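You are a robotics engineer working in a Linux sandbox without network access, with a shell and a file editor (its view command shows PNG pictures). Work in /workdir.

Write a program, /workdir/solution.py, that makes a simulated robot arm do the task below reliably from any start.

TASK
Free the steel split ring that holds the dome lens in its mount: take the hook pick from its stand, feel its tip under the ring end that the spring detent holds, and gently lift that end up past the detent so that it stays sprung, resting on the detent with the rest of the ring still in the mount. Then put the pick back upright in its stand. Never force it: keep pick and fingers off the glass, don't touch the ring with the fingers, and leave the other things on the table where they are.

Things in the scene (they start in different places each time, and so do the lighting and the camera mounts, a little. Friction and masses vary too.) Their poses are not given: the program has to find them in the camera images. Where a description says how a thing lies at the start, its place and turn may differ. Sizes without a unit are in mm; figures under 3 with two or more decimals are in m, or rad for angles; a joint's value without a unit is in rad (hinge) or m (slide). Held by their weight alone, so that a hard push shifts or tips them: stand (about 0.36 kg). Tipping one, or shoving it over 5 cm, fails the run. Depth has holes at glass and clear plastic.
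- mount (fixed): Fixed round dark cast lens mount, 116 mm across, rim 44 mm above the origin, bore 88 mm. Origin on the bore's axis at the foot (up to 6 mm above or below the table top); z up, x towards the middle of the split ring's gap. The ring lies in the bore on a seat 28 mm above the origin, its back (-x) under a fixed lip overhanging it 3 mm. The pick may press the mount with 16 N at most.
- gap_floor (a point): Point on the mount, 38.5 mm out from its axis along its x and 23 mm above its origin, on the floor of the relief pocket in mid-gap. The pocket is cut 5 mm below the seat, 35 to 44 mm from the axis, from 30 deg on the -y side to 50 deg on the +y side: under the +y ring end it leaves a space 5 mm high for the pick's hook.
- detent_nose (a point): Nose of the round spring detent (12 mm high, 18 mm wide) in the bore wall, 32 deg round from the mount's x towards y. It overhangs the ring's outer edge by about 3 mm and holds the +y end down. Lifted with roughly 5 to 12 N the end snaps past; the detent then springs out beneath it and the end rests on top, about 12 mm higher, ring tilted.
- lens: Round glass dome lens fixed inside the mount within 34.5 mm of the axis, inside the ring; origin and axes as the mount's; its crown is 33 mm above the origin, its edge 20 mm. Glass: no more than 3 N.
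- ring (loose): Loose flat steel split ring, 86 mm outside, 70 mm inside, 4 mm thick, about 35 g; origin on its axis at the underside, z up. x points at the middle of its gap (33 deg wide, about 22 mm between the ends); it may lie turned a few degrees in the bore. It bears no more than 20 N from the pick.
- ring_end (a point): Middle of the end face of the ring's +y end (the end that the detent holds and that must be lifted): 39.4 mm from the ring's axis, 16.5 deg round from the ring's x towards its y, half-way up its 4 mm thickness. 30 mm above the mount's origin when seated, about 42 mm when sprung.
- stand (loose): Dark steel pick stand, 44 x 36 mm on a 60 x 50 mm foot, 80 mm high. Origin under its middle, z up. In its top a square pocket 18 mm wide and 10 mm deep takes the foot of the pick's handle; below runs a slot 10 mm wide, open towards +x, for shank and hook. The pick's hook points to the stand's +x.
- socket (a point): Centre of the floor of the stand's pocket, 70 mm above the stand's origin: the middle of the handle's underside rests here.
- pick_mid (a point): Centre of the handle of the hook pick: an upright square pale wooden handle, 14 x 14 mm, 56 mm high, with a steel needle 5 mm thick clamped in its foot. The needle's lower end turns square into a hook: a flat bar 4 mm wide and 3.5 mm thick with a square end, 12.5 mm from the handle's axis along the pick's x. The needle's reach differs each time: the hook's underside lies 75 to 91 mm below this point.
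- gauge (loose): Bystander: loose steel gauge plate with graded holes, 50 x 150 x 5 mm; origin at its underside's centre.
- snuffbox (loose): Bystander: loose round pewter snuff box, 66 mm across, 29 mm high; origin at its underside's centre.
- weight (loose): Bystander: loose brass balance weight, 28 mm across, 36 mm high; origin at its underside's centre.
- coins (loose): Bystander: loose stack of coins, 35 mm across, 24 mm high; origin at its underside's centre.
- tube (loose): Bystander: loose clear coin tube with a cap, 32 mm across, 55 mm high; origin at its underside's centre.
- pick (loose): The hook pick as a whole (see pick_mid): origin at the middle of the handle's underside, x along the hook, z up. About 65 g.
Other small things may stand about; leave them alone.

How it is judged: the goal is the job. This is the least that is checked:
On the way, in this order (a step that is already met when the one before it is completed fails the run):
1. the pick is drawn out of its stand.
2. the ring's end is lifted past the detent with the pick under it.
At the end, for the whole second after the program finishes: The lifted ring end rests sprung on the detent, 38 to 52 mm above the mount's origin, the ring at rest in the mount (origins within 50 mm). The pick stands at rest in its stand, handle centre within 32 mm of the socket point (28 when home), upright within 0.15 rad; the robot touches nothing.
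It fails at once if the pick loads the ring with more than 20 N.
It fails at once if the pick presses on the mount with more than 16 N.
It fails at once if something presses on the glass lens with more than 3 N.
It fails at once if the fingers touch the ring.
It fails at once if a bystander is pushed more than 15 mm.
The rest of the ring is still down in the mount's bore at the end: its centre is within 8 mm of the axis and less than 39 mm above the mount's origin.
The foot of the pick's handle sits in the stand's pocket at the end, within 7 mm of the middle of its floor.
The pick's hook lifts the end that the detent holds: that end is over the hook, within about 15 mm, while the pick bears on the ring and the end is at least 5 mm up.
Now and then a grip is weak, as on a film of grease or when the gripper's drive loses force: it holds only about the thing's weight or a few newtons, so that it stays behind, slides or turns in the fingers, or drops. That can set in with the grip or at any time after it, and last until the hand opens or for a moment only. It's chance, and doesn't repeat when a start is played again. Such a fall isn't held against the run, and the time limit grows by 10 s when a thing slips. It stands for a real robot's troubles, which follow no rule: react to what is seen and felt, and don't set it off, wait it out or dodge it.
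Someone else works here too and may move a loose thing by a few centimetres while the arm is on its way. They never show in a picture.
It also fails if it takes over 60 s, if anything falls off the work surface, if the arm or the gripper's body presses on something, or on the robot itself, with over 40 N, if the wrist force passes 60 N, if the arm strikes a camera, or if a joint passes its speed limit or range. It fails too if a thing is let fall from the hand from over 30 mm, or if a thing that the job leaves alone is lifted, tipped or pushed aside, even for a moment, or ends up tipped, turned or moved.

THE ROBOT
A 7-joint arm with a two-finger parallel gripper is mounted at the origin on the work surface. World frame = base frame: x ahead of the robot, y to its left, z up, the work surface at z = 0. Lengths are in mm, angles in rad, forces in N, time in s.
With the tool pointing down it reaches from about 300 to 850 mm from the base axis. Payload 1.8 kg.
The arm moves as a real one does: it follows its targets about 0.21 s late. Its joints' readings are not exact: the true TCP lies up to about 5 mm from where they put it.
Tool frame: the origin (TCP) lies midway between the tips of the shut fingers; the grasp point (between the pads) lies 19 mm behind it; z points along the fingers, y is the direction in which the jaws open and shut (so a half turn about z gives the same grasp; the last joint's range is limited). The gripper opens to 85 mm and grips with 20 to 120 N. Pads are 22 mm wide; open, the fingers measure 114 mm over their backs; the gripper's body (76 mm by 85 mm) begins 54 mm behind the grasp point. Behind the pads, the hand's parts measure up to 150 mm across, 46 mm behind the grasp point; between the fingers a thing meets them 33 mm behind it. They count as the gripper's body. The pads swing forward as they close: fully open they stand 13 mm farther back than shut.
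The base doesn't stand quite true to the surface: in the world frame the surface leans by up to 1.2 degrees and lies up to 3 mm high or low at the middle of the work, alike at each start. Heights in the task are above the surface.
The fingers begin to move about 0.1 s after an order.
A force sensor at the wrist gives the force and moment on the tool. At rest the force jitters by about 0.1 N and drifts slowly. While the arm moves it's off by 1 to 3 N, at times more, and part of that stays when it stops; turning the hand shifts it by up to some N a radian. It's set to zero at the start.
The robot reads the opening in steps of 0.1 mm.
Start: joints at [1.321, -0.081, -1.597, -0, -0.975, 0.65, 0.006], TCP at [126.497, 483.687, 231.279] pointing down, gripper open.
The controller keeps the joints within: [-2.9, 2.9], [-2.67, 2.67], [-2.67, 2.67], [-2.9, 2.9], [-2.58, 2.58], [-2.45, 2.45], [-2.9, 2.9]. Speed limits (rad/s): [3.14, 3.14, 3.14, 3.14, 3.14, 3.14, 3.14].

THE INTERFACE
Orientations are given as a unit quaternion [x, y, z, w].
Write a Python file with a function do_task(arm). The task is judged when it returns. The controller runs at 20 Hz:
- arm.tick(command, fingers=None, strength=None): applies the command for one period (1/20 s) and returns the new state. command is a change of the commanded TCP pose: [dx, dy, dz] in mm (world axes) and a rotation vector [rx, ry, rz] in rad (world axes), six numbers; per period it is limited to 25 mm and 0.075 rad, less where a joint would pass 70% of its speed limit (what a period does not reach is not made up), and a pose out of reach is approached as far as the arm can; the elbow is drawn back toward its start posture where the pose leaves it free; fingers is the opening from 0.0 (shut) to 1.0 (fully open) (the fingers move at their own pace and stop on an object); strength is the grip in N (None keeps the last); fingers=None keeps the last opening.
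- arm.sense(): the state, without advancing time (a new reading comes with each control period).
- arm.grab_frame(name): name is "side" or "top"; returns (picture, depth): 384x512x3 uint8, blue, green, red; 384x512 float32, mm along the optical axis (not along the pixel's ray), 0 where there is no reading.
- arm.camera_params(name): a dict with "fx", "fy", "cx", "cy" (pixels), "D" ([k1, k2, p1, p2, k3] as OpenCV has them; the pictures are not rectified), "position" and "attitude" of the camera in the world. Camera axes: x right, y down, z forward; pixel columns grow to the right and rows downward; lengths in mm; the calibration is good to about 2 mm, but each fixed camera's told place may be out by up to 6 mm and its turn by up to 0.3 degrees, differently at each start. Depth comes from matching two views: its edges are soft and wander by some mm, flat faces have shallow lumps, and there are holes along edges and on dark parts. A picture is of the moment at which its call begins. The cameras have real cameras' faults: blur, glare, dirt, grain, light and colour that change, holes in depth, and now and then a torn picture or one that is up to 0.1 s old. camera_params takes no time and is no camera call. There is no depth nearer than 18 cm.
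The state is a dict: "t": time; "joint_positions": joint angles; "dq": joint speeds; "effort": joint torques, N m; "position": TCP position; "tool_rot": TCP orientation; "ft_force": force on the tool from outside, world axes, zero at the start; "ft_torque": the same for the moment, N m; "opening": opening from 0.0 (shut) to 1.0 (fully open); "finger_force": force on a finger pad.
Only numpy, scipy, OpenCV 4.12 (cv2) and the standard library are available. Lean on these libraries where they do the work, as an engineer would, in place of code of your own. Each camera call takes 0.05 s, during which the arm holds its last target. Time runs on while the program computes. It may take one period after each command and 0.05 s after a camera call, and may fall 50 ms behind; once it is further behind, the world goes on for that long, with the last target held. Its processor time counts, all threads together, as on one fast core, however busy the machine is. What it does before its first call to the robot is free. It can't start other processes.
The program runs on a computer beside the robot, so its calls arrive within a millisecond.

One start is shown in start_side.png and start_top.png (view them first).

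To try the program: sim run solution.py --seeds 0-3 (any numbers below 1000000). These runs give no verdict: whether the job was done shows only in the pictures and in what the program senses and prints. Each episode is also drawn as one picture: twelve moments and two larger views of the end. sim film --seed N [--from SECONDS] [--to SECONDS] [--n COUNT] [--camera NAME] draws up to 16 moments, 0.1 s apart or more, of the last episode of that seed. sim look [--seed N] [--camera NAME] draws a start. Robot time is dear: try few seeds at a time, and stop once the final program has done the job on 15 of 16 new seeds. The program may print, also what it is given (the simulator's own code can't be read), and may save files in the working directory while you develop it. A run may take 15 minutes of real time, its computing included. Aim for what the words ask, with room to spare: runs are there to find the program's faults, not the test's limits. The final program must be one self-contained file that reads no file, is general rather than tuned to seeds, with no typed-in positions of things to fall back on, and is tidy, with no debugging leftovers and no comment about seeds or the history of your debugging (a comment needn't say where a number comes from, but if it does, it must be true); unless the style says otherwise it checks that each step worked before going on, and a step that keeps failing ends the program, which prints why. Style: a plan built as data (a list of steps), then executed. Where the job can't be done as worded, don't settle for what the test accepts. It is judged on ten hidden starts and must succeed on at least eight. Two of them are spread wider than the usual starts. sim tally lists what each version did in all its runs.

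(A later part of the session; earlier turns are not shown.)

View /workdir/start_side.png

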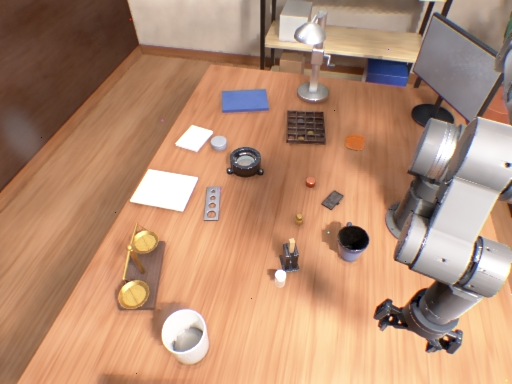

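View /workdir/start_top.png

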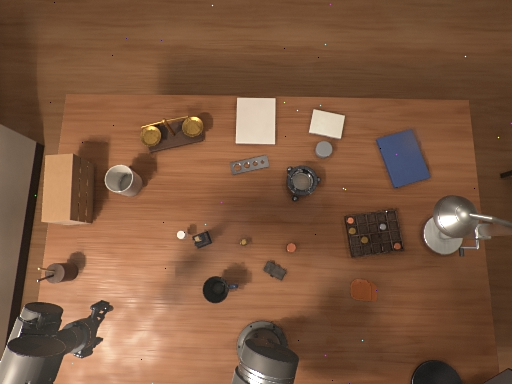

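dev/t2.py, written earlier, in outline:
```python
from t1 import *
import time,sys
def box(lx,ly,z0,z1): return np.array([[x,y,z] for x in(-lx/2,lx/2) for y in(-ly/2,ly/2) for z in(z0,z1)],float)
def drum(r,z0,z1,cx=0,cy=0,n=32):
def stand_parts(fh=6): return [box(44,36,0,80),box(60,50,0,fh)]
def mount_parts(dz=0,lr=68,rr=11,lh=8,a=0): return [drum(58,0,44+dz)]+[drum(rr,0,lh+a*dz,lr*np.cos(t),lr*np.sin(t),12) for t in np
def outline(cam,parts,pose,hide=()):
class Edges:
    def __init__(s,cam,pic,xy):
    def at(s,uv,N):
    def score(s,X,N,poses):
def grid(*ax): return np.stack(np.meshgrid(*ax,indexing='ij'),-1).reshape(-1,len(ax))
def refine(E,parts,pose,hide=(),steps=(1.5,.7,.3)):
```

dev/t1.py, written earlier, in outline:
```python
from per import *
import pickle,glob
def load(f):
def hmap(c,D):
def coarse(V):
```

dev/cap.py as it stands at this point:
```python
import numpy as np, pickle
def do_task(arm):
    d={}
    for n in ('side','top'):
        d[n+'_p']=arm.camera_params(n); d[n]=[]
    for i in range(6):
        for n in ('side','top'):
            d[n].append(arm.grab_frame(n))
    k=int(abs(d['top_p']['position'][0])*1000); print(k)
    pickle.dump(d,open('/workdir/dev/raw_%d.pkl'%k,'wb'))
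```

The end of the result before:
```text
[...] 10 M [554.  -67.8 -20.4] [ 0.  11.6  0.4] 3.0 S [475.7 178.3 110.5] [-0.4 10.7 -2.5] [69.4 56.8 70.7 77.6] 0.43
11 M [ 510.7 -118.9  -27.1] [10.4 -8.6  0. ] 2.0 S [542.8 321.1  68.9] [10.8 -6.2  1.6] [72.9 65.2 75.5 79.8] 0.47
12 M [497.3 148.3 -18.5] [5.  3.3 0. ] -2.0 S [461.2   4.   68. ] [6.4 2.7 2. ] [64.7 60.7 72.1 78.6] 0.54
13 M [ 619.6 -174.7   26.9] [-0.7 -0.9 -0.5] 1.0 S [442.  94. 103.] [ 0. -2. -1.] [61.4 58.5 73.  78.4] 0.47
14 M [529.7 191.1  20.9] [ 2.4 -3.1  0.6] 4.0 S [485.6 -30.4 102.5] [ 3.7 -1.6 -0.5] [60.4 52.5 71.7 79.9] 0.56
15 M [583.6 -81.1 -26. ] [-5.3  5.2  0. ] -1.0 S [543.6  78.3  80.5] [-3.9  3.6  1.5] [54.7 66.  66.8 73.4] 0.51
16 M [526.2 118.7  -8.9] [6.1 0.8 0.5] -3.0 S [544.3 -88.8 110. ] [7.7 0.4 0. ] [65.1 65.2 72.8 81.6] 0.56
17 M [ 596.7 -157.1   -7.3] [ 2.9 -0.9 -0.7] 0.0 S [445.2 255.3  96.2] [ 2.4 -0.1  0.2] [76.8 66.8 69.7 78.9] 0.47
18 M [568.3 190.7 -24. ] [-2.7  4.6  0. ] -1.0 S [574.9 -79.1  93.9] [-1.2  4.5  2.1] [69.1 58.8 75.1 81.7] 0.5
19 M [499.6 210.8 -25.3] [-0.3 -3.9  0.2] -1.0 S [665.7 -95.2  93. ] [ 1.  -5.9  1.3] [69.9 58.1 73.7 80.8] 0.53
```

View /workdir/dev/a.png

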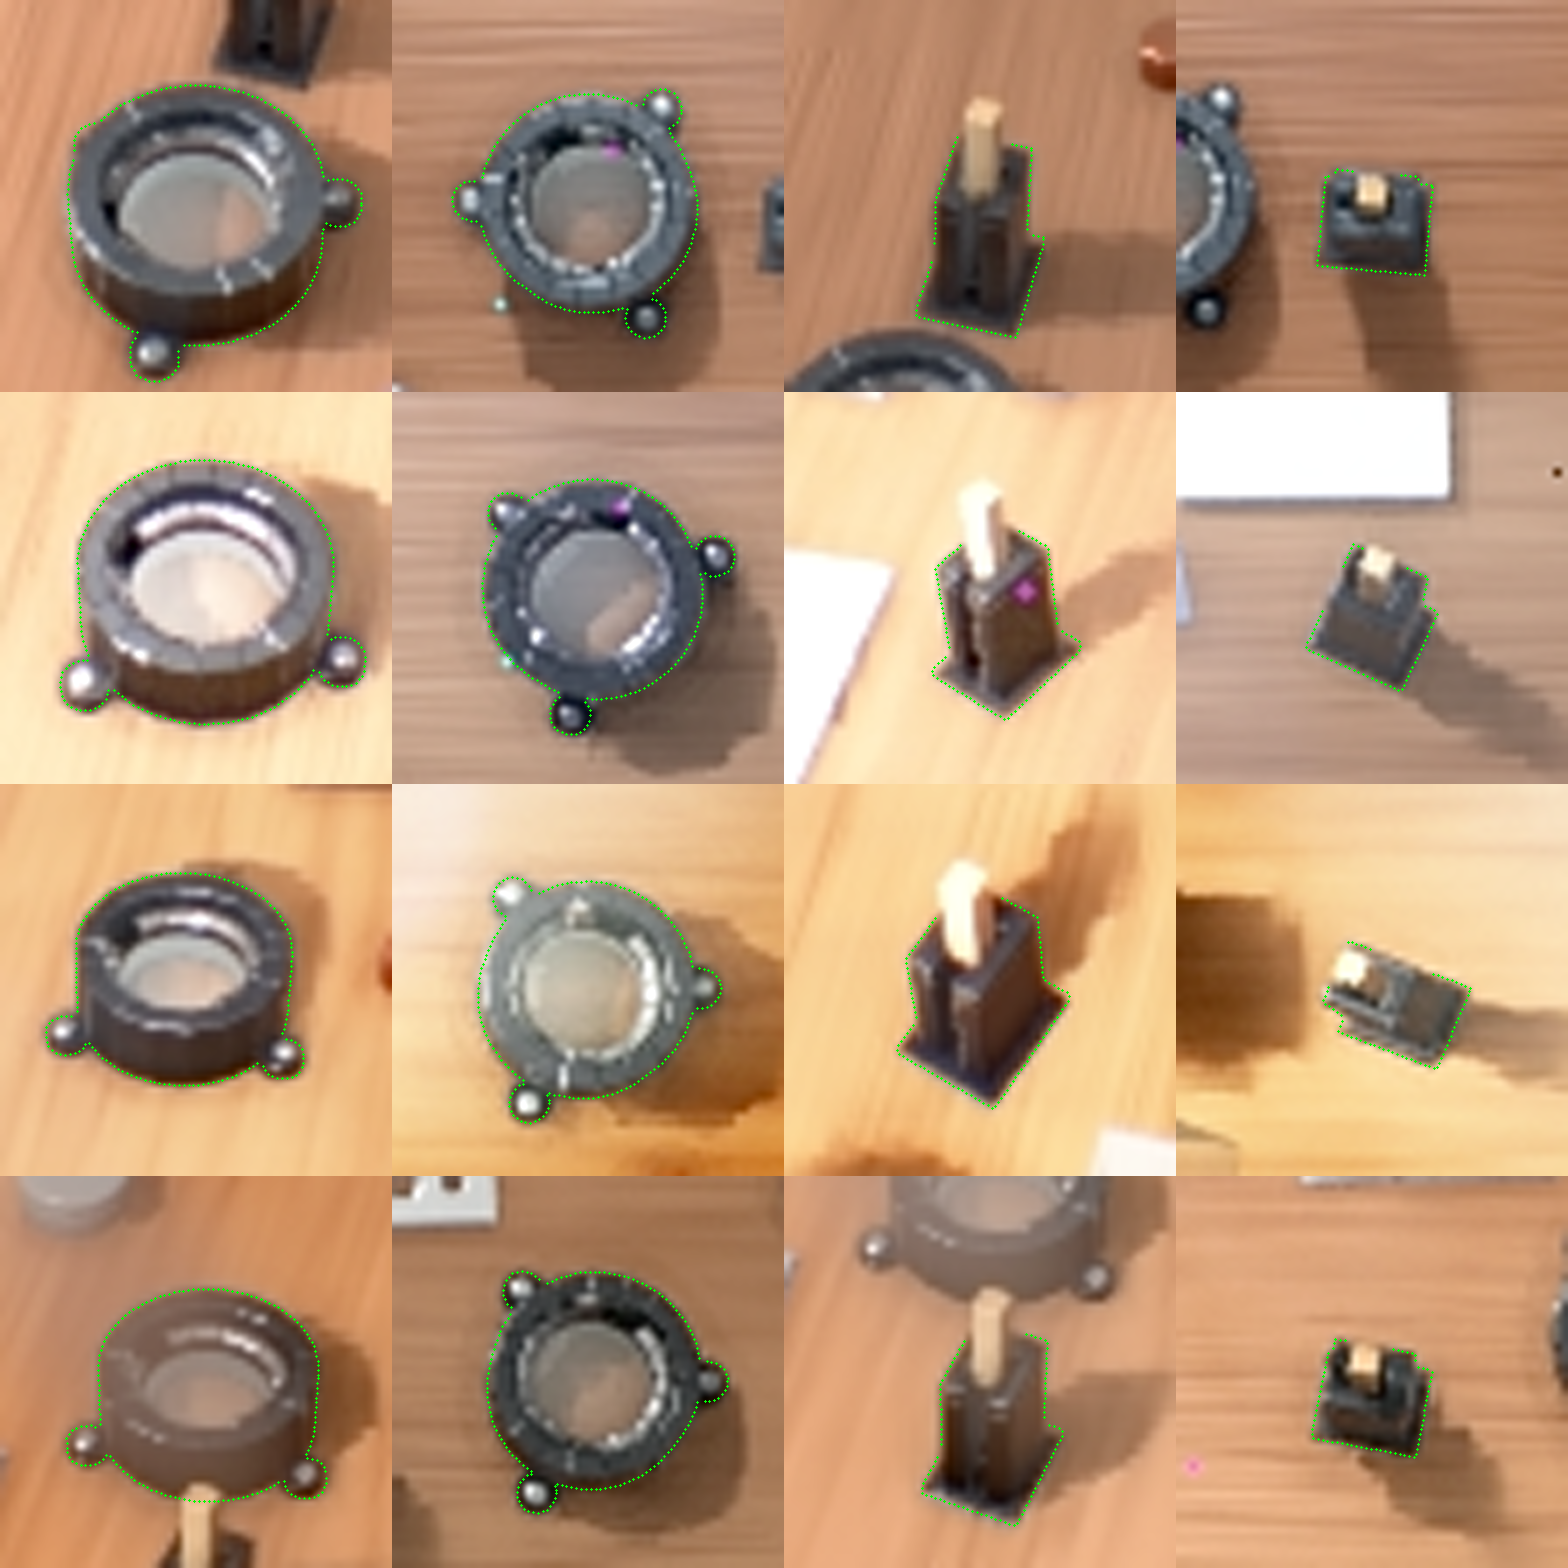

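```bash
cd /workdir/dev; cat > t3.py <<'E'
from t2 import *
out=pickle.load(open('fit.pk','rb'))
keys=list(out)[::2]
def tot(k,mk):
    return np.mean([refine(out[f][k,n][3],mk(out[f][0,'side'][2]),out[f][k,n][0],H if k else (),(.7,.3))[1] for f in keys for n in('side','top')])
for fh in (2,4,6,8): print('fh',fh,tot(1,lambda z:stand_parts(fh)))
for kw in (dict(),dict(lr=66),dict(lr=67),dict(lr=69),dict(rr=12),dict(rr=10),dict(lh=6),dict(lh=11),dict(lh=14),dict(a=.7),dict(a=.7,lh=11)): print(kw,tot(0,lambda z:mount_parts(z,**kw)))
rows=[];rows2=[]
for f in out:
    V=load(f); dz=out[f][0,'side'][2]; rr=[]
    for n in ('top','side'):
        c,pic,D=V[n]; p=out[f][0,n][0]
        a,r=np.meshgrid(np.radians(np.arange(-180,180,.5))+p[2],np.arange(28,50,.35))
        uv=c.project(np.dstack([p[0]+r*np.cos(a),p[1]+r*np.sin(a),r*0+32+dz])).astype(np.float32)
        q=cv2.remap(pic,uv[...,0],uv[...,1],cv2.INTER_CUBIC); q=(q-q.min())/(q.max()-q.min())*255; rr.append(q)
    rows.append(np.hstack(rr))
rows.append(np.mean(rows,0)*1.3)
im=np.vstack(rows).clip(0,255).astype(np.uint8); im[::4,[360-33,360+33,1080-33,1080+33]]=(0,255,0)
cv2.imwrite('a.png',im)
E
python3 t3.py
```

View /workdir/dev/a.png

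```text
fh 2 0.7686468089576921
fh 4 0.7677173693237741
fh 6 0.7627283703249149
fh 8 0.7572048173655692
{} 0.6501260216052798
{'lr': 66} 0.6393750223159926
{'lr': 67} 0.6501112392729618
{'lr': 69} 0.6358245708142041
{'rr': 12} 0.6673302562198099
{'rr': 10} 0.613868632586128
{'lh': 6} 0.6413025380587905
{'lh': 11} 0.6574263079977348
{'lh': 14} 0.6613939639041553
{'a': 0.7} 0.6526797795856585
{'a': 0.7, 'lh': 11} 0.6626449761185713
```

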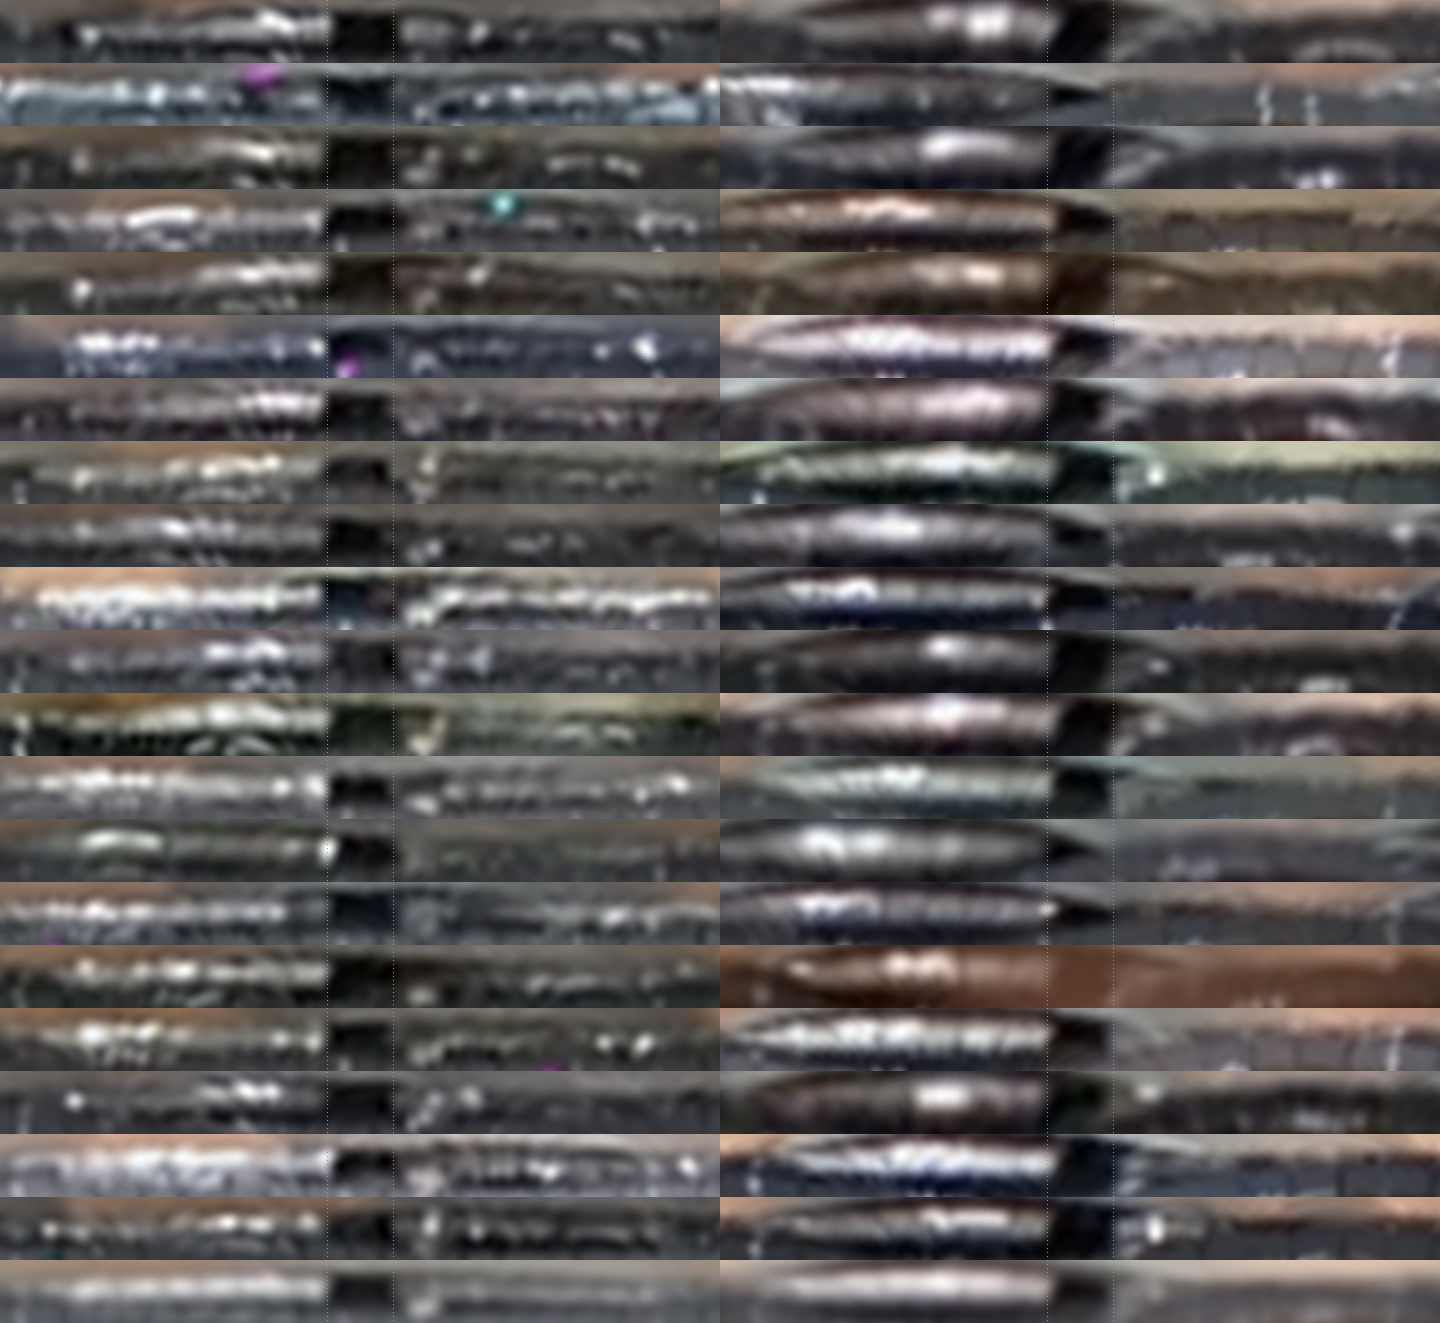

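```bash
cd /workdir/dev; cat > vision_part.py <<'E'
import numpy as np
import cv2
from scipy import ndimage
from scipy.spatial.transform import Rotation

# ---------------------------------------------------------------- dimensions (mm)
RIM_Z, BORE_R, MOUNT_R = 44.0, 44.0, 58.0
FLOOR_Z, RING_TOP_Z, RING_R = 23.0, 32.0, 39.4
STAND_TOP_Z, SOCKET_Z = 80.0, 70.0
HANDLE_W, HANDLE_H = 14.0, 56.0
NEEDLE_R = 2.5

CELL = 4.0                                   # cell of the height map
AREA = np.array([[220.0, -480.0], [860.0, 480.0]])   # the part of the table the arm can work on


class Failure(Exception):
    """A step did not do what it should."""


def rot_z(angle):
    c, s = np.cos(angle), np.sin(angle)
    return np.array([[c, -s, 0.0], [s, c, 0.0], [0.0, 0.0, 1.0]])


def wrap(angle, period=2 * np.pi):
    return (angle + period / 2) % period - period / 2


def grid(*axes):
    return np.stack(np.meshgrid(*axes, indexing="ij"), -1).reshape(-1, len(axes))


def place(points, pose):
    """Points of a thing that stands on the table at pose = (x, y, yaw)."""
    return np.asarray(points, float) @ rot_z(pose[2]).T + [pose[0], pose[1], 0.0]


def box(lx, ly, z0, z1):
    return grid([-lx / 2, lx / 2], [-ly / 2, ly / 2], [z0, z1])


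def drum(radius, height, centre=(0.0, 0.0), sides=32):
    a, z = grid(np.arange(sides) * 2 * np.pi / sides, [0.0, height]).T
    return np.c_[centre[0] + radius * np.cos(a), centre[1] + radius * np.sin(a), z]


def mount_shape(lift=0.0):
    """The body and its three bolt lugs; the ring's gap lies opposite one of the lugs."""
    lugs = [drum(12.0, 11.0 + 0.7 * lift, (67.5 * np.cos(a), 67.5 * np.sin(a)), 12)
            for a in np.radians([60, 180, 300])]
    return [drum(MOUNT_R, RIM_Z + lift)] + lugs


STAND_SHAPE = [box(44, 36, 0, STAND_TOP_Z), box(60, 50, 0, 4)]
HANDLE_SHAPE = box(HANDLE_W, HANDLE_W, SOCKET_Z, SOCKET_Z + HANDLE_H)
E
cat > logarm.py <<'E'
import numpy as np, pickle
class Log:
    def __init__(s,arm): s.a=arm; s.rows=[]; s.frames=[]; s.marks=[]
    def tick(s,c,fingers=None,strength=None):
        st=s.a.tick(c,fingers,strength); s.rows.append((np.array(c,float),fingers,st)); return st
    def sense(s): return s.a.sense()
    def camera_params(s,n): return s.a.camera_params(n)
    def grab_frame(s,n):
        st=s.a.sense(); f=s.a.grab_frame(n); s.frames.append((n,st,f)); return f
    def save(s,**kw):
        k=int(abs(s.a.camera_params('top')['position'][0])*1000); print('LOGKEY',k)
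        pickle.dump(dict(rows=s.rows,frames=s.frames,marks=s.marks,cams={n:s.a.camera_params(n) for n in('side','top')},**kw),open('/workdir/dev/raw_%d.pkl'%k,'wb'))
E
cat > go.sh <<'E'
#!/bin/bash
# go.sh program seeds
cd /workdir; sim run $1 --seeds $2 $3 > dev/o.txt 2>&1; grep -v LOGKEY dev/o.txt
python3 - <<'P'
import re,os
t=open('/workdir/dev/o.txt').read()
for blk in re.split(r'(?m)^(?=seed \d+:)',t):
    m=re.match(r'seed (\d+):',blk); k=re.search(r'LOGKEY (\d+)',blk)
    if m and k: os.rename(f'/workdir/dev/raw_{k[1]}.pkl',f'/workdir/dev/log_{m[1]}.pkl')
P
E
chmod +x go.sh
cat > e1.py <<'E'
import sys; sys.path.insert(0,'/workdir/dev')
from t2 import *
import t1, logarm
def do_task(arm0):
    arm=logarm.Log(arm0)
    try: run(arm)
    finally: arm.save()
def run(arm):
    fr={n:[arm.grab_frame(n) for i in range(5)] for n in('side','top')}
    V={};pl={}
    for n in fr:
        c=Camera(arm.camera_params(n)); pic,D=fuse(fr[n]); V[n]=(c,pic,D); pl[n]=fit_plane(c.cloud(D))
    m=(pl['side']+pl['top'])/2; Rt=plane_frame(m); o=np.array([0,0,m[2]])
    for n,(c,pic,D) in V.items(): c.pos=(c.pos-o)@Rt; c.rot=plane_frame(pl[n]).T@c.rot
    co=coarse(V); P=[]
    for k,parts,yaws,hide in ((0,mount_parts(),np.radians(np.arange(-60,60,6)),()),(1,stand_parts(),np.radians(np.arange(0,180,10)),H)):
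        q=[]
        for n in V:
            c,pic,D=V[n]; E=Edges(c,pic,co[k][0]); q.append(refine(E,parts,search(E,parts,co[k][0],yaws,hide),hide)[0])
        P.append(np.mean(q,0))
    M,S=P; print(M,S)
    st=arm.sense(); print(st['t'],st['position'])
    cur=[st['position'].copy(),Rotation.from_quat(st['tool_rot'])]
    def ori(y): return Rotation.from_matrix(Rt@rot_z(y)@np.diag([1.,-1,-1]))
    def send(p,r,**k):
        s=arm.tick(np.r_[p-cur[0],(r*cur[1].inv()).as_rotvec()],**k); cur[0]=p;cur[1]=r; return s
    def mark(n):
        s=arm.sense(); arm.marks.append((s['t'],n)); print(n,round(s['t'],2),'err',(s['position']-cur[0]).round(2),(Rotation.from_quat(s['tool_rot'])*cur[1].inv()).as_rotvec()*1000,'F',s['ft_force'].round(2),s['opening']*85,s['finger_force'])
    def wait(T,**k):
        for i in range(int(T*20)): send(*cur,**k)
    def move(p,y,T,**k):
        p=Rt@np.array(p,float)+o; p0,r0=cur; rv=(ori(y)*r0.inv()).as_rotvec(); n=int(T*20)
        for i in range(1,n+1):
            u=i/n; u=u**3*(10-15*u+6*u*u); send(p0+(p-p0)*u,Rotation.from_rotvec(rv*u)*r0,**k)
    def probe(d,v,L,th):
        f0=np.mean([send(*cur)['ft_force'] for i in range(4)],0); d=Rt@np.array(d,float)
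        for i in range(int(L/v*20)):
            s=send(cur[0]+d*v/20,cur[1])
            if -(s['ft_force']-f0)@d>th: break
    move([*S[:2],170],S[2],2.5,fingers=.5); wait(1); mark('pre')
    for n in('side','top'): [arm.grab_frame(n) for i in range(3)]
    move([*S[:2],91],S[2],1.2); wait(1); mark('down'); [arm.grab_frame('side') for i in range(3)]
    wait(1.5,fingers=0,strength=100); mark('grip'); [arm.grab_frame('side') for i in range(3)]
    move([*S[:2],190],S[2],1.5); wait(1); mark('up'); [arm.grab_frame('side') for i in range(3)]
    y=M[2]+np.pi/2+.19
    p=M[:2]+rot_z(M[2])[:2,:2]@[0,-56]
    move([*p,190],y,2); move([*p,91+44+5],y,1); wait(1); mark('over')
    for n in('side','top'): [arm.grab_frame(n) for i in range(3)]
    probe([0,0,-1],5,36,2.5); mark('hit'); wait(1); mark('hold')
    for i in range(10): send(cur[0]+[0,0,.5],cur[1])
    wait(1); mark('off')
    probe([0,0,-1],2,8,2); mark('hit'); wait(1); mark('hold')
    for i in range(20): send(cur[0]+[0,0,.5],cur[1])
    wait(.5)
E
./go.sh dev/e1.py 0
```

```text
seed 0: ran (29.24 s, 0.34 s of it while the program computed)
  peaks (forces smoothed over 0.04 s; joint_speed as a share of its limit): {'wrist_N': 9.58, 'joint_speed': 0.35}
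  printed:
    [ 576.4 -144.2   -0.5] [595.3 267.6   1.8]
    0.8417 [124.3 477.6 221.8]
    pre 4.34 err [2.2 6.1 9.4] [19.6  3.6 -0.3] F [-2.7  0.   0. ] 42.481088992974236 0.0
    down 6.84 err [2.7 6.3 9.4] [20.1  2.5 -0.4] F [-2.6  0.1  0.1] 42.481088992974236 0.0
    grip 8.49 err [2.4 6.2 9.5] [19.8  3.  -0.2] F [-1.3  0.3  4.9] 11.875117096018737 97.68492579460144
    up 11.14 err [1.6 6.1 9.4] [19.6  5.  -0.3] F [-2.7 -0.2 -0.5] 11.875117096018737 97.45286107063293
    over 15.29 err [2.3 5.9 9.5] [18.2 -7.4 -0.5] F [-0.   0.1 -0.5] 11.875117096018737 97.52635717391968
    hit 19.74 err [ 2.3  5.9 10.8] [18.6 -7.4 -0.8] F [-0.2  0.1  2.1] 11.875117096018737 97.71228206584055
    hold 20.74 err [ 2.5  5.7 10.7] [18.4 -7.8 -0.8] F [-1.   0.4  7.2] 11.875117096018737 98.51886034011841
    off 22.24 err [2.4 5.8 5.7] [18.4 -7.6 -0.8] F [-0.5  0.5  6.7] 11.875117096018737 98.48363409568265
    hit 25.44 err [ 2.6  5.6 11.7] [18.2 -8.1 -0.8] F [-1.2  0.6  9. ] 11.875117096018737 98.75731587409973
    hold 26.44 err [ 2.6  5.6 11.7] [18.2 -8.2 -0.8] F [-1.3  0.6  9.9] 11.875117096018737 98.8632345199585
seed 0 drawn, picture: /workdir/pics/film_25_0.png
1 run
```

```bash
cd /workdir/dev; cat > plot.py <<'E'
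import numpy as np, cv2
def plot(t,series,fn='a.png',W=1500,h=190,marks=()):
    ims=[]
    for name,Y in series:
        Y=np.asarray(Y,float).reshape(len(t),-1); im=np.full((h,W,3),255,np.uint8); lo,hi=np.nanmin(Y),np.nanmax(Y); hi+=1e-6
        X=lambda a:(60+(a-t[0])/(t[-1]-t[0])*(W-70)); F=lambda y:h-12-(y-lo)/(hi-lo)*(h-24)
        for y in np.linspace(lo,hi,5): cv2.line(im,(60,int(F(y))),(W,int(F(y))),(225,)*3); cv2.putText(im,'%.2f'%y,(0,int(F(y))+4),0,.38,(0,0,0))
        for a in np.arange(np.ceil(t[0]),t[-1],1 if t[-1]-t[0]<35 else 2): cv2.line(im,(int(X(a)),0),(int(X(a)),h),(225,)*3); cv2.putText(im,'%d'%a,(int(X(a)),h-2),0,.35,(0,0,0))
        for k in range(Y.shape[1]): cv2.polylines(im,[np.c_[X(t),F(Y[:,k])].astype(np.int32)],False,[(0,0,220),(0,160,0),(220,0,0),(0,0,0)][k%4],1,cv2.LINE_AA)
        cv2.putText(im,name,(70,14),0,.5,(0,0,0)); ims.append(im)
    cv2.imwrite(fn,np.vstack(ims))
E
cat > p1.py <<'E'
import pickle,numpy as np; from plot import *
np.set_printoptions(precision=2,suppress=True,linewidth=170)
d=pickle.load(open('log_0.pkl','rb')); r=d['rows']
g=lambda k:np.array([x[2][k] for x in r]); t=g('t'); C=np.cumsum([x[0][:3] for x in r],0)+[126.497,483.687,231.279]
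P=g('position');F=g('ft_force');T=g('ft_torque')
plot(t,[('pos',P),('err',np.clip(P-C,-6,6)),('F',F),('T',T),('open',g('opening')*85),('ff',g('finger_force'))])
for i in np.where((t>19.2)&(t<26))[0][::2]: print(round(t[i],2),C[i],P[i]-C[i],P[i,2].round(2),F[i],T[i]*10)
ims=[]
for n,st,(p,D) in d['frames'][10::3]: ims.append(p)
while len(ims)%3: ims.append(ims[0]*0)
cv2.imwrite('b.png',np.vstack([np.hstack(ims[i:i+3]) for i in range(0,len(ims),3)]))
E
python3 p1.py
```

View /workdir/dev/a.png

View /workdir/dev/b.png

View /workdir/pics/film_25_0.png

```text
19.24 [ 553.71 -188.96  124.33] [-0.03 -0.15  1.03] 125.35 [-0.06  0.22 -0.42] [-0.42 -0.06 -0.05]
19.34 [ 553.71 -188.95  123.83] [-0.03 -0.15  1.03] 124.86 [ 0.03  0.1  -0.73] [-0.48 -0.    0.03]
19.44 [ 553.7  -188.95  123.33] [-0.03 -0.15  1.02] 124.35 [ 0.04  0.17 -0.62] [-0.39  0.08 -0.07]
19.54 [ 553.69 -188.94  122.83] [-0.04 -0.16  1.02] 123.85 [ 0.17 -0.01 -0.37] [-0.13 -0.13 -0.14]
19.64 [ 553.69 -188.93  122.33] [-0.04 -0.16  1.02] 123.34 [ 0.15  0.44 -0.3 ] [-0.34  0.09 -0.06]
19.74 [ 553.68 -188.93  121.83] [ 0.08 -0.23  1.35] 123.18 [-0.18  0.12  2.06] [-0.23  0.54  0.19]
19.84 [ 553.68 -188.93  121.83] [ 0.13 -0.27  1.32] 123.15 [-0.34  0.39  3.87] [ 0.05  1.84 -0.1 ]
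19.94 [ 553.68 -188.93  121.83] [ 0.19 -0.3   1.29] 123.12 [-0.73  0.42  5.78] [0.32 2.82 0.06]
20.04 [ 553.68 -188.93  121.83] [ 0.22 -0.33  1.29] 123.11 [-0.91  0.42  7.11] [ 0.47  3.28 -0.03]
20.14 [ 553.68 -188.93  121.83] [ 0.23 -0.34  1.29] 123.11 [-1.    0.26  7.14] [0.51 3.55 0.  ]
20.24 [ 553.68 -188.93  121.83] [ 0.24 -0.34  1.29] 123.12 [-0.91  0.46  7.29] [ 0.6   3.5  -0.08]
20.34 [ 553.68 -188.93  121.83] [ 0.24 -0.34  1.28] 123.11 [-0.81  0.32  7.23] [ 0.46  3.65 -0.14]
20.44 [ 553.68 -188.93  121.83] [ 0.24 -0.35  1.29] 123.11 [-0.8   0.54  7.25] [ 0.55  3.52 -0.  ]
20.54 [ 553.68 -188.93  121.83] [ 0.24 -0.34  1.28] 123.11 [-0.93  0.38  7.38] [ 0.57  3.37 -0.09]
20.64 [ 553.68 -188.93  121.83] [ 0.24 -0.34  1.29] 123.12 [-0.86  0.23  7.3 ] [0.56 3.56 0.14]
20.74 [ 553.68 -188.93  121.83] [ 0.24 -0.34  1.28] 123.11 [-1.01  0.41  7.19] [ 0.54  3.65 -0.06]
20.84 [ 553.68 -188.93  122.83] [ 0.24 -0.34  0.28] 123.11 [-0.83  0.33  7.29] [0.65 3.7  0.2 ]
20.94 [ 553.68 -188.93  123.83] [ 0.24 -0.34 -0.72] 123.11 [-0.89  0.34  7.31] [ 0.61  3.52 -0.08]
21.04 [ 553.68 -188.93  124.83] [ 0.24 -0.34 -1.72] 123.11 [-0.96  0.43  7.32] [ 0.52  3.78 -0.09]
21.14 [ 553.68 -188.93  125.83] [ 0.24 -0.34 -2.72] 123.11 [-1.03  0.47  7.37] [0.61 3.74 0.04]
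21.24 [ 553.68 -188.93  126.83] [ 0.24 -0.34 -3.72] 123.11 [-0.98  0.41  7.24] [ 0.67  3.73 -0.01]
21.34 [ 553.68 -188.93  126.83] [ 0.24 -0.34 -3.72] 123.11 [-0.89  0.39  7.24] [ 0.72  3.87 -0.11]
21.44 [ 553.68 -188.93  126.83] [ 0.22 -0.34 -3.72] 123.1 [-0.73  0.48  7.16] [ 0.36  2.93 -0.12]
21.54 [ 553.68 -188.93  126.83] [ 0.21 -0.33 -3.72] 123.11 [-0.61  0.35  6.93] [ 0.24  2.72 -0.15]
21.64 [ 553.68 -188.93  126.83] [ 0.21 -0.32 -3.71] 123.12 [-0.58  0.44  6.75] [ 0.33  2.56 -0.11]
21.74 [ 553.68 -188.93  126.83] [ 0.22 -0.33 -3.71] 123.12 [-0.6   0.25  6.83] [0.38 2.52 0.09]
21.84 [ 553.68 -188.93  126.83] [ 0.21 -0.32 -3.72] 123.11 [-0.44  0.41  6.82] [ 0.07  2.39 -0.16]
21.94 [ 553.68 -188.93  126.83] [ 0.21 -0.33 -3.72] 123.11 [-0.54  0.45  6.8 ] [0.21 2.45 0.1 ]
22.04 [ 553.68 -188.93  126.83] [ 0.21 -0.33 -3.71] 123.11 [-0.51  0.39  6.79] [0.26 2.59 0.14]
22.14 [ 553.68 -188.93  126.83] [ 0.21 -0.32 -3.72] 123.11 [-0.39  0.44  6.92] [ 0.4   2.49 -0.07]
22.24 [ 553.68 -188.93  126.83] [ 0.21 -0.33 -3.71] 123.12 [-0.51  0.48  6.73] [ 0.22  2.46 -0.11]
22.34 [ 553.68 -188.93  126.83] [ 0.21 -0.33 -3.71] 123.12 [-0.34  0.5   6.78] [ 0.17  2.69 -0.02]
22.44 [ 553.68 -188.93  126.83] [ 0.21 -0.32 -3.71] 123.11 [-0.43  0.45  6.76] [0.45 2.5  0.04]
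22.54 [ 553.68 -188.92  126.63] [ 0.21 -0.32 -3.51] 123.11 [-0.39  0.22  6.77] [0.28 2.58 0.16]
22.64 [ 553.68 -188.92  126.43] [ 0.21 -0.33 -3.32] 123.11 [-0.52  0.4   6.8 ] [0.12 2.5  0.05]
22.74 [ 553.67 -188.92  126.23] [ 0.21 -0.34 -3.12] 123.11 [-0.48  0.34  6.93] [0.26 2.45 0.04]
22.84 [ 553.67 -188.92  126.03] [ 0.22 -0.34 -2.91] 123.12 [-0.45  0.38  6.82] [ 0.27  2.59 -0.02]
22.94 [ 553.67 -188.91  125.83] [ 0.22 -0.34 -2.72] 123.11 [-0.45  0.48  6.88] [ 0.14  2.26 -0.02]
23.04 [ 553.67 -188.91  125.63] [ 0.23 -0.34 -2.52] 123.11 [-0.34  0.53  6.83] [0.25 2.43 0.09]
23.14 [ 553.66 -188.91  125.43] [ 0.23 -0.34 -2.32] 123.11 [-0.49  0.56  6.69] [0.22 2.42 0.01]
23.24 [ 553.66 -188.91  125.23] [ 0.22 -0.34 -2.12] 123.11 [-0.56  0.27  6.85] [ 0.28  2.42 -0.01]
23.34 [ 553.66 -188.9   125.03] [ 0.23 -0.34 -1.91] 123.11 [-0.44  0.4   6.75] [ 0.3   2.4  -0.04]
23.44 [ 553.66 -188.9   124.83] [ 0.23 -0.35 -1.72] 123.11 [-0.58  0.6   6.72] [ 0.26  2.51 -0.01]
23.54 [ 553.65 -188.9   124.63] [ 0.24 -0.35 -1.5 ] 123.12 [-0.58  0.52  6.95] [0.12 2.48 0.06]
23.64 [ 553.65 -188.9   124.43] [ 0.24 -0.35 -1.31] 123.12 [-0.53  0.37  6.87] [0.32 2.55 0.03]
23.74 [ 553.65 -188.89  124.23] [ 0.24 -0.35 -1.11] 123.12 [-0.45  0.44  6.76] [ 0.25  2.49 -0.13]
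23.84 [ 553.65 -188.89  124.03] [ 0.24 -0.36 -0.91] 123.12 [-0.51  0.42  6.94] [-0.01  2.43  0.08]
23.94 [ 553.64 -188.89  123.83] [ 0.25 -0.36 -0.71] 123.12 [-0.33  0.5   6.97] [0.28 2.43 0.01]
24.04 [ 553.64 -188.89  123.63] [ 0.25 -0.37 -0.51] 123.12 [-0.57  0.44  6.77] [0.38 2.49 0.04]
24.14 [ 553.64 -188.89  123.43] [ 0.26 -0.37 -0.31] 123.12 [-0.56  0.37  6.81] [0.23 2.51 0.03]
24.24 [ 553.64 -188.88  123.23] [ 0.26 -0.37 -0.11] 123.12 [-0.47  0.3   6.79] [ 0.33  2.5  -0.09]
24.34 [ 553.63 -188.88  123.03] [ 0.25 -0.38  0.08] 123.11 [-0.54  0.23  6.82] [ 0.26  2.47 -0.  ]
24.44 [ 553.63 -188.88  122.83] [ 0.26 -0.38  0.28] 123.11 [-0.51  0.46  6.82] [ 0.22  2.58 -0.07]
24.54 [ 553.63 -188.88  122.63] [ 0.27 -0.38  0.49] 123.12 [-0.46  0.45  6.74] [ 0.24  2.67 -0.06]
24.64 [ 553.63 -188.87  122.43] [ 0.26 -0.38  0.68] 123.11 [-0.5   0.39  6.71] [ 0.24  2.32 -0.01]
24.74 [ 553.62 -188.87  122.23] [ 0.28 -0.39  0.88] 123.11 [-0.77  0.33  7.03] [0.48 3.2  0.01]
24.84 [ 553.62 -188.87  122.03] [ 0.29 -0.39  1.08] 123.11 [-0.6   0.6   7.23] [ 0.36  3.15 -0.09]
24.94 [ 553.62 -188.87  121.83] [ 0.3  -0.4   1.29] 123.12 [-0.79  0.52  7.03] [ 0.47  3.43 -0.07]
25.04 [ 553.62 -188.86  121.63] [ 0.31 -0.41  1.48] 123.11 [-0.96  0.41  7.28] [ 0.66  3.82 -0.03]
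25.14 [ 553.61 -188.86  121.43] [ 0.33 -0.41  1.68] 123.1 [-1.04  0.43  7.36] [ 0.62  3.94 -0.08]
25.24 [ 553.61 -188.86  121.23] [ 0.34 -0.42  1.88] 123.1 [-1.13  0.52  7.51] [0.9  4.23 0.02]
25.34 [ 553.61 -188.86  121.03] [ 0.36 -0.43  2.07] 123.1 [-1.23  0.69  7.83] [ 0.87  4.28 -0.11]
25.44 [ 553.61 -188.85  120.83] [ 0.36 -0.45  2.26] 123.09 [-1.23  0.59  9.  ] [ 0.8   4.48 -0.1 ]
25.54 [ 553.61 -188.85  120.83] [ 0.36 -0.46  2.25] 123.08 [-1.26  0.59  9.53] [0.99 4.71 0.08]
25.64 [ 553.61 -188.85  120.83] [ 0.37 -0.47  2.24] 123.07 [-1.33  0.72  9.6 ] [ 0.94  4.75 -0.01]
25.74 [ 553.61 -188.85  120.83] [ 0.38 -0.46  2.24] 123.07 [-1.13  0.65  9.86] [ 0.92  4.84 -0.07]
25.84 [ 553.61 -188.85  120.83] [ 0.38 -0.47  2.25] 123.08 [-1.41  0.61  9.93] [ 0.92  5.09 -0.08]
25.94 [ 553.61 -188.85  120.83] [ 0.38 -0.47  2.25] 123.08 [-1.3   0.51  9.78] [1.05 4.93 0.06]
```

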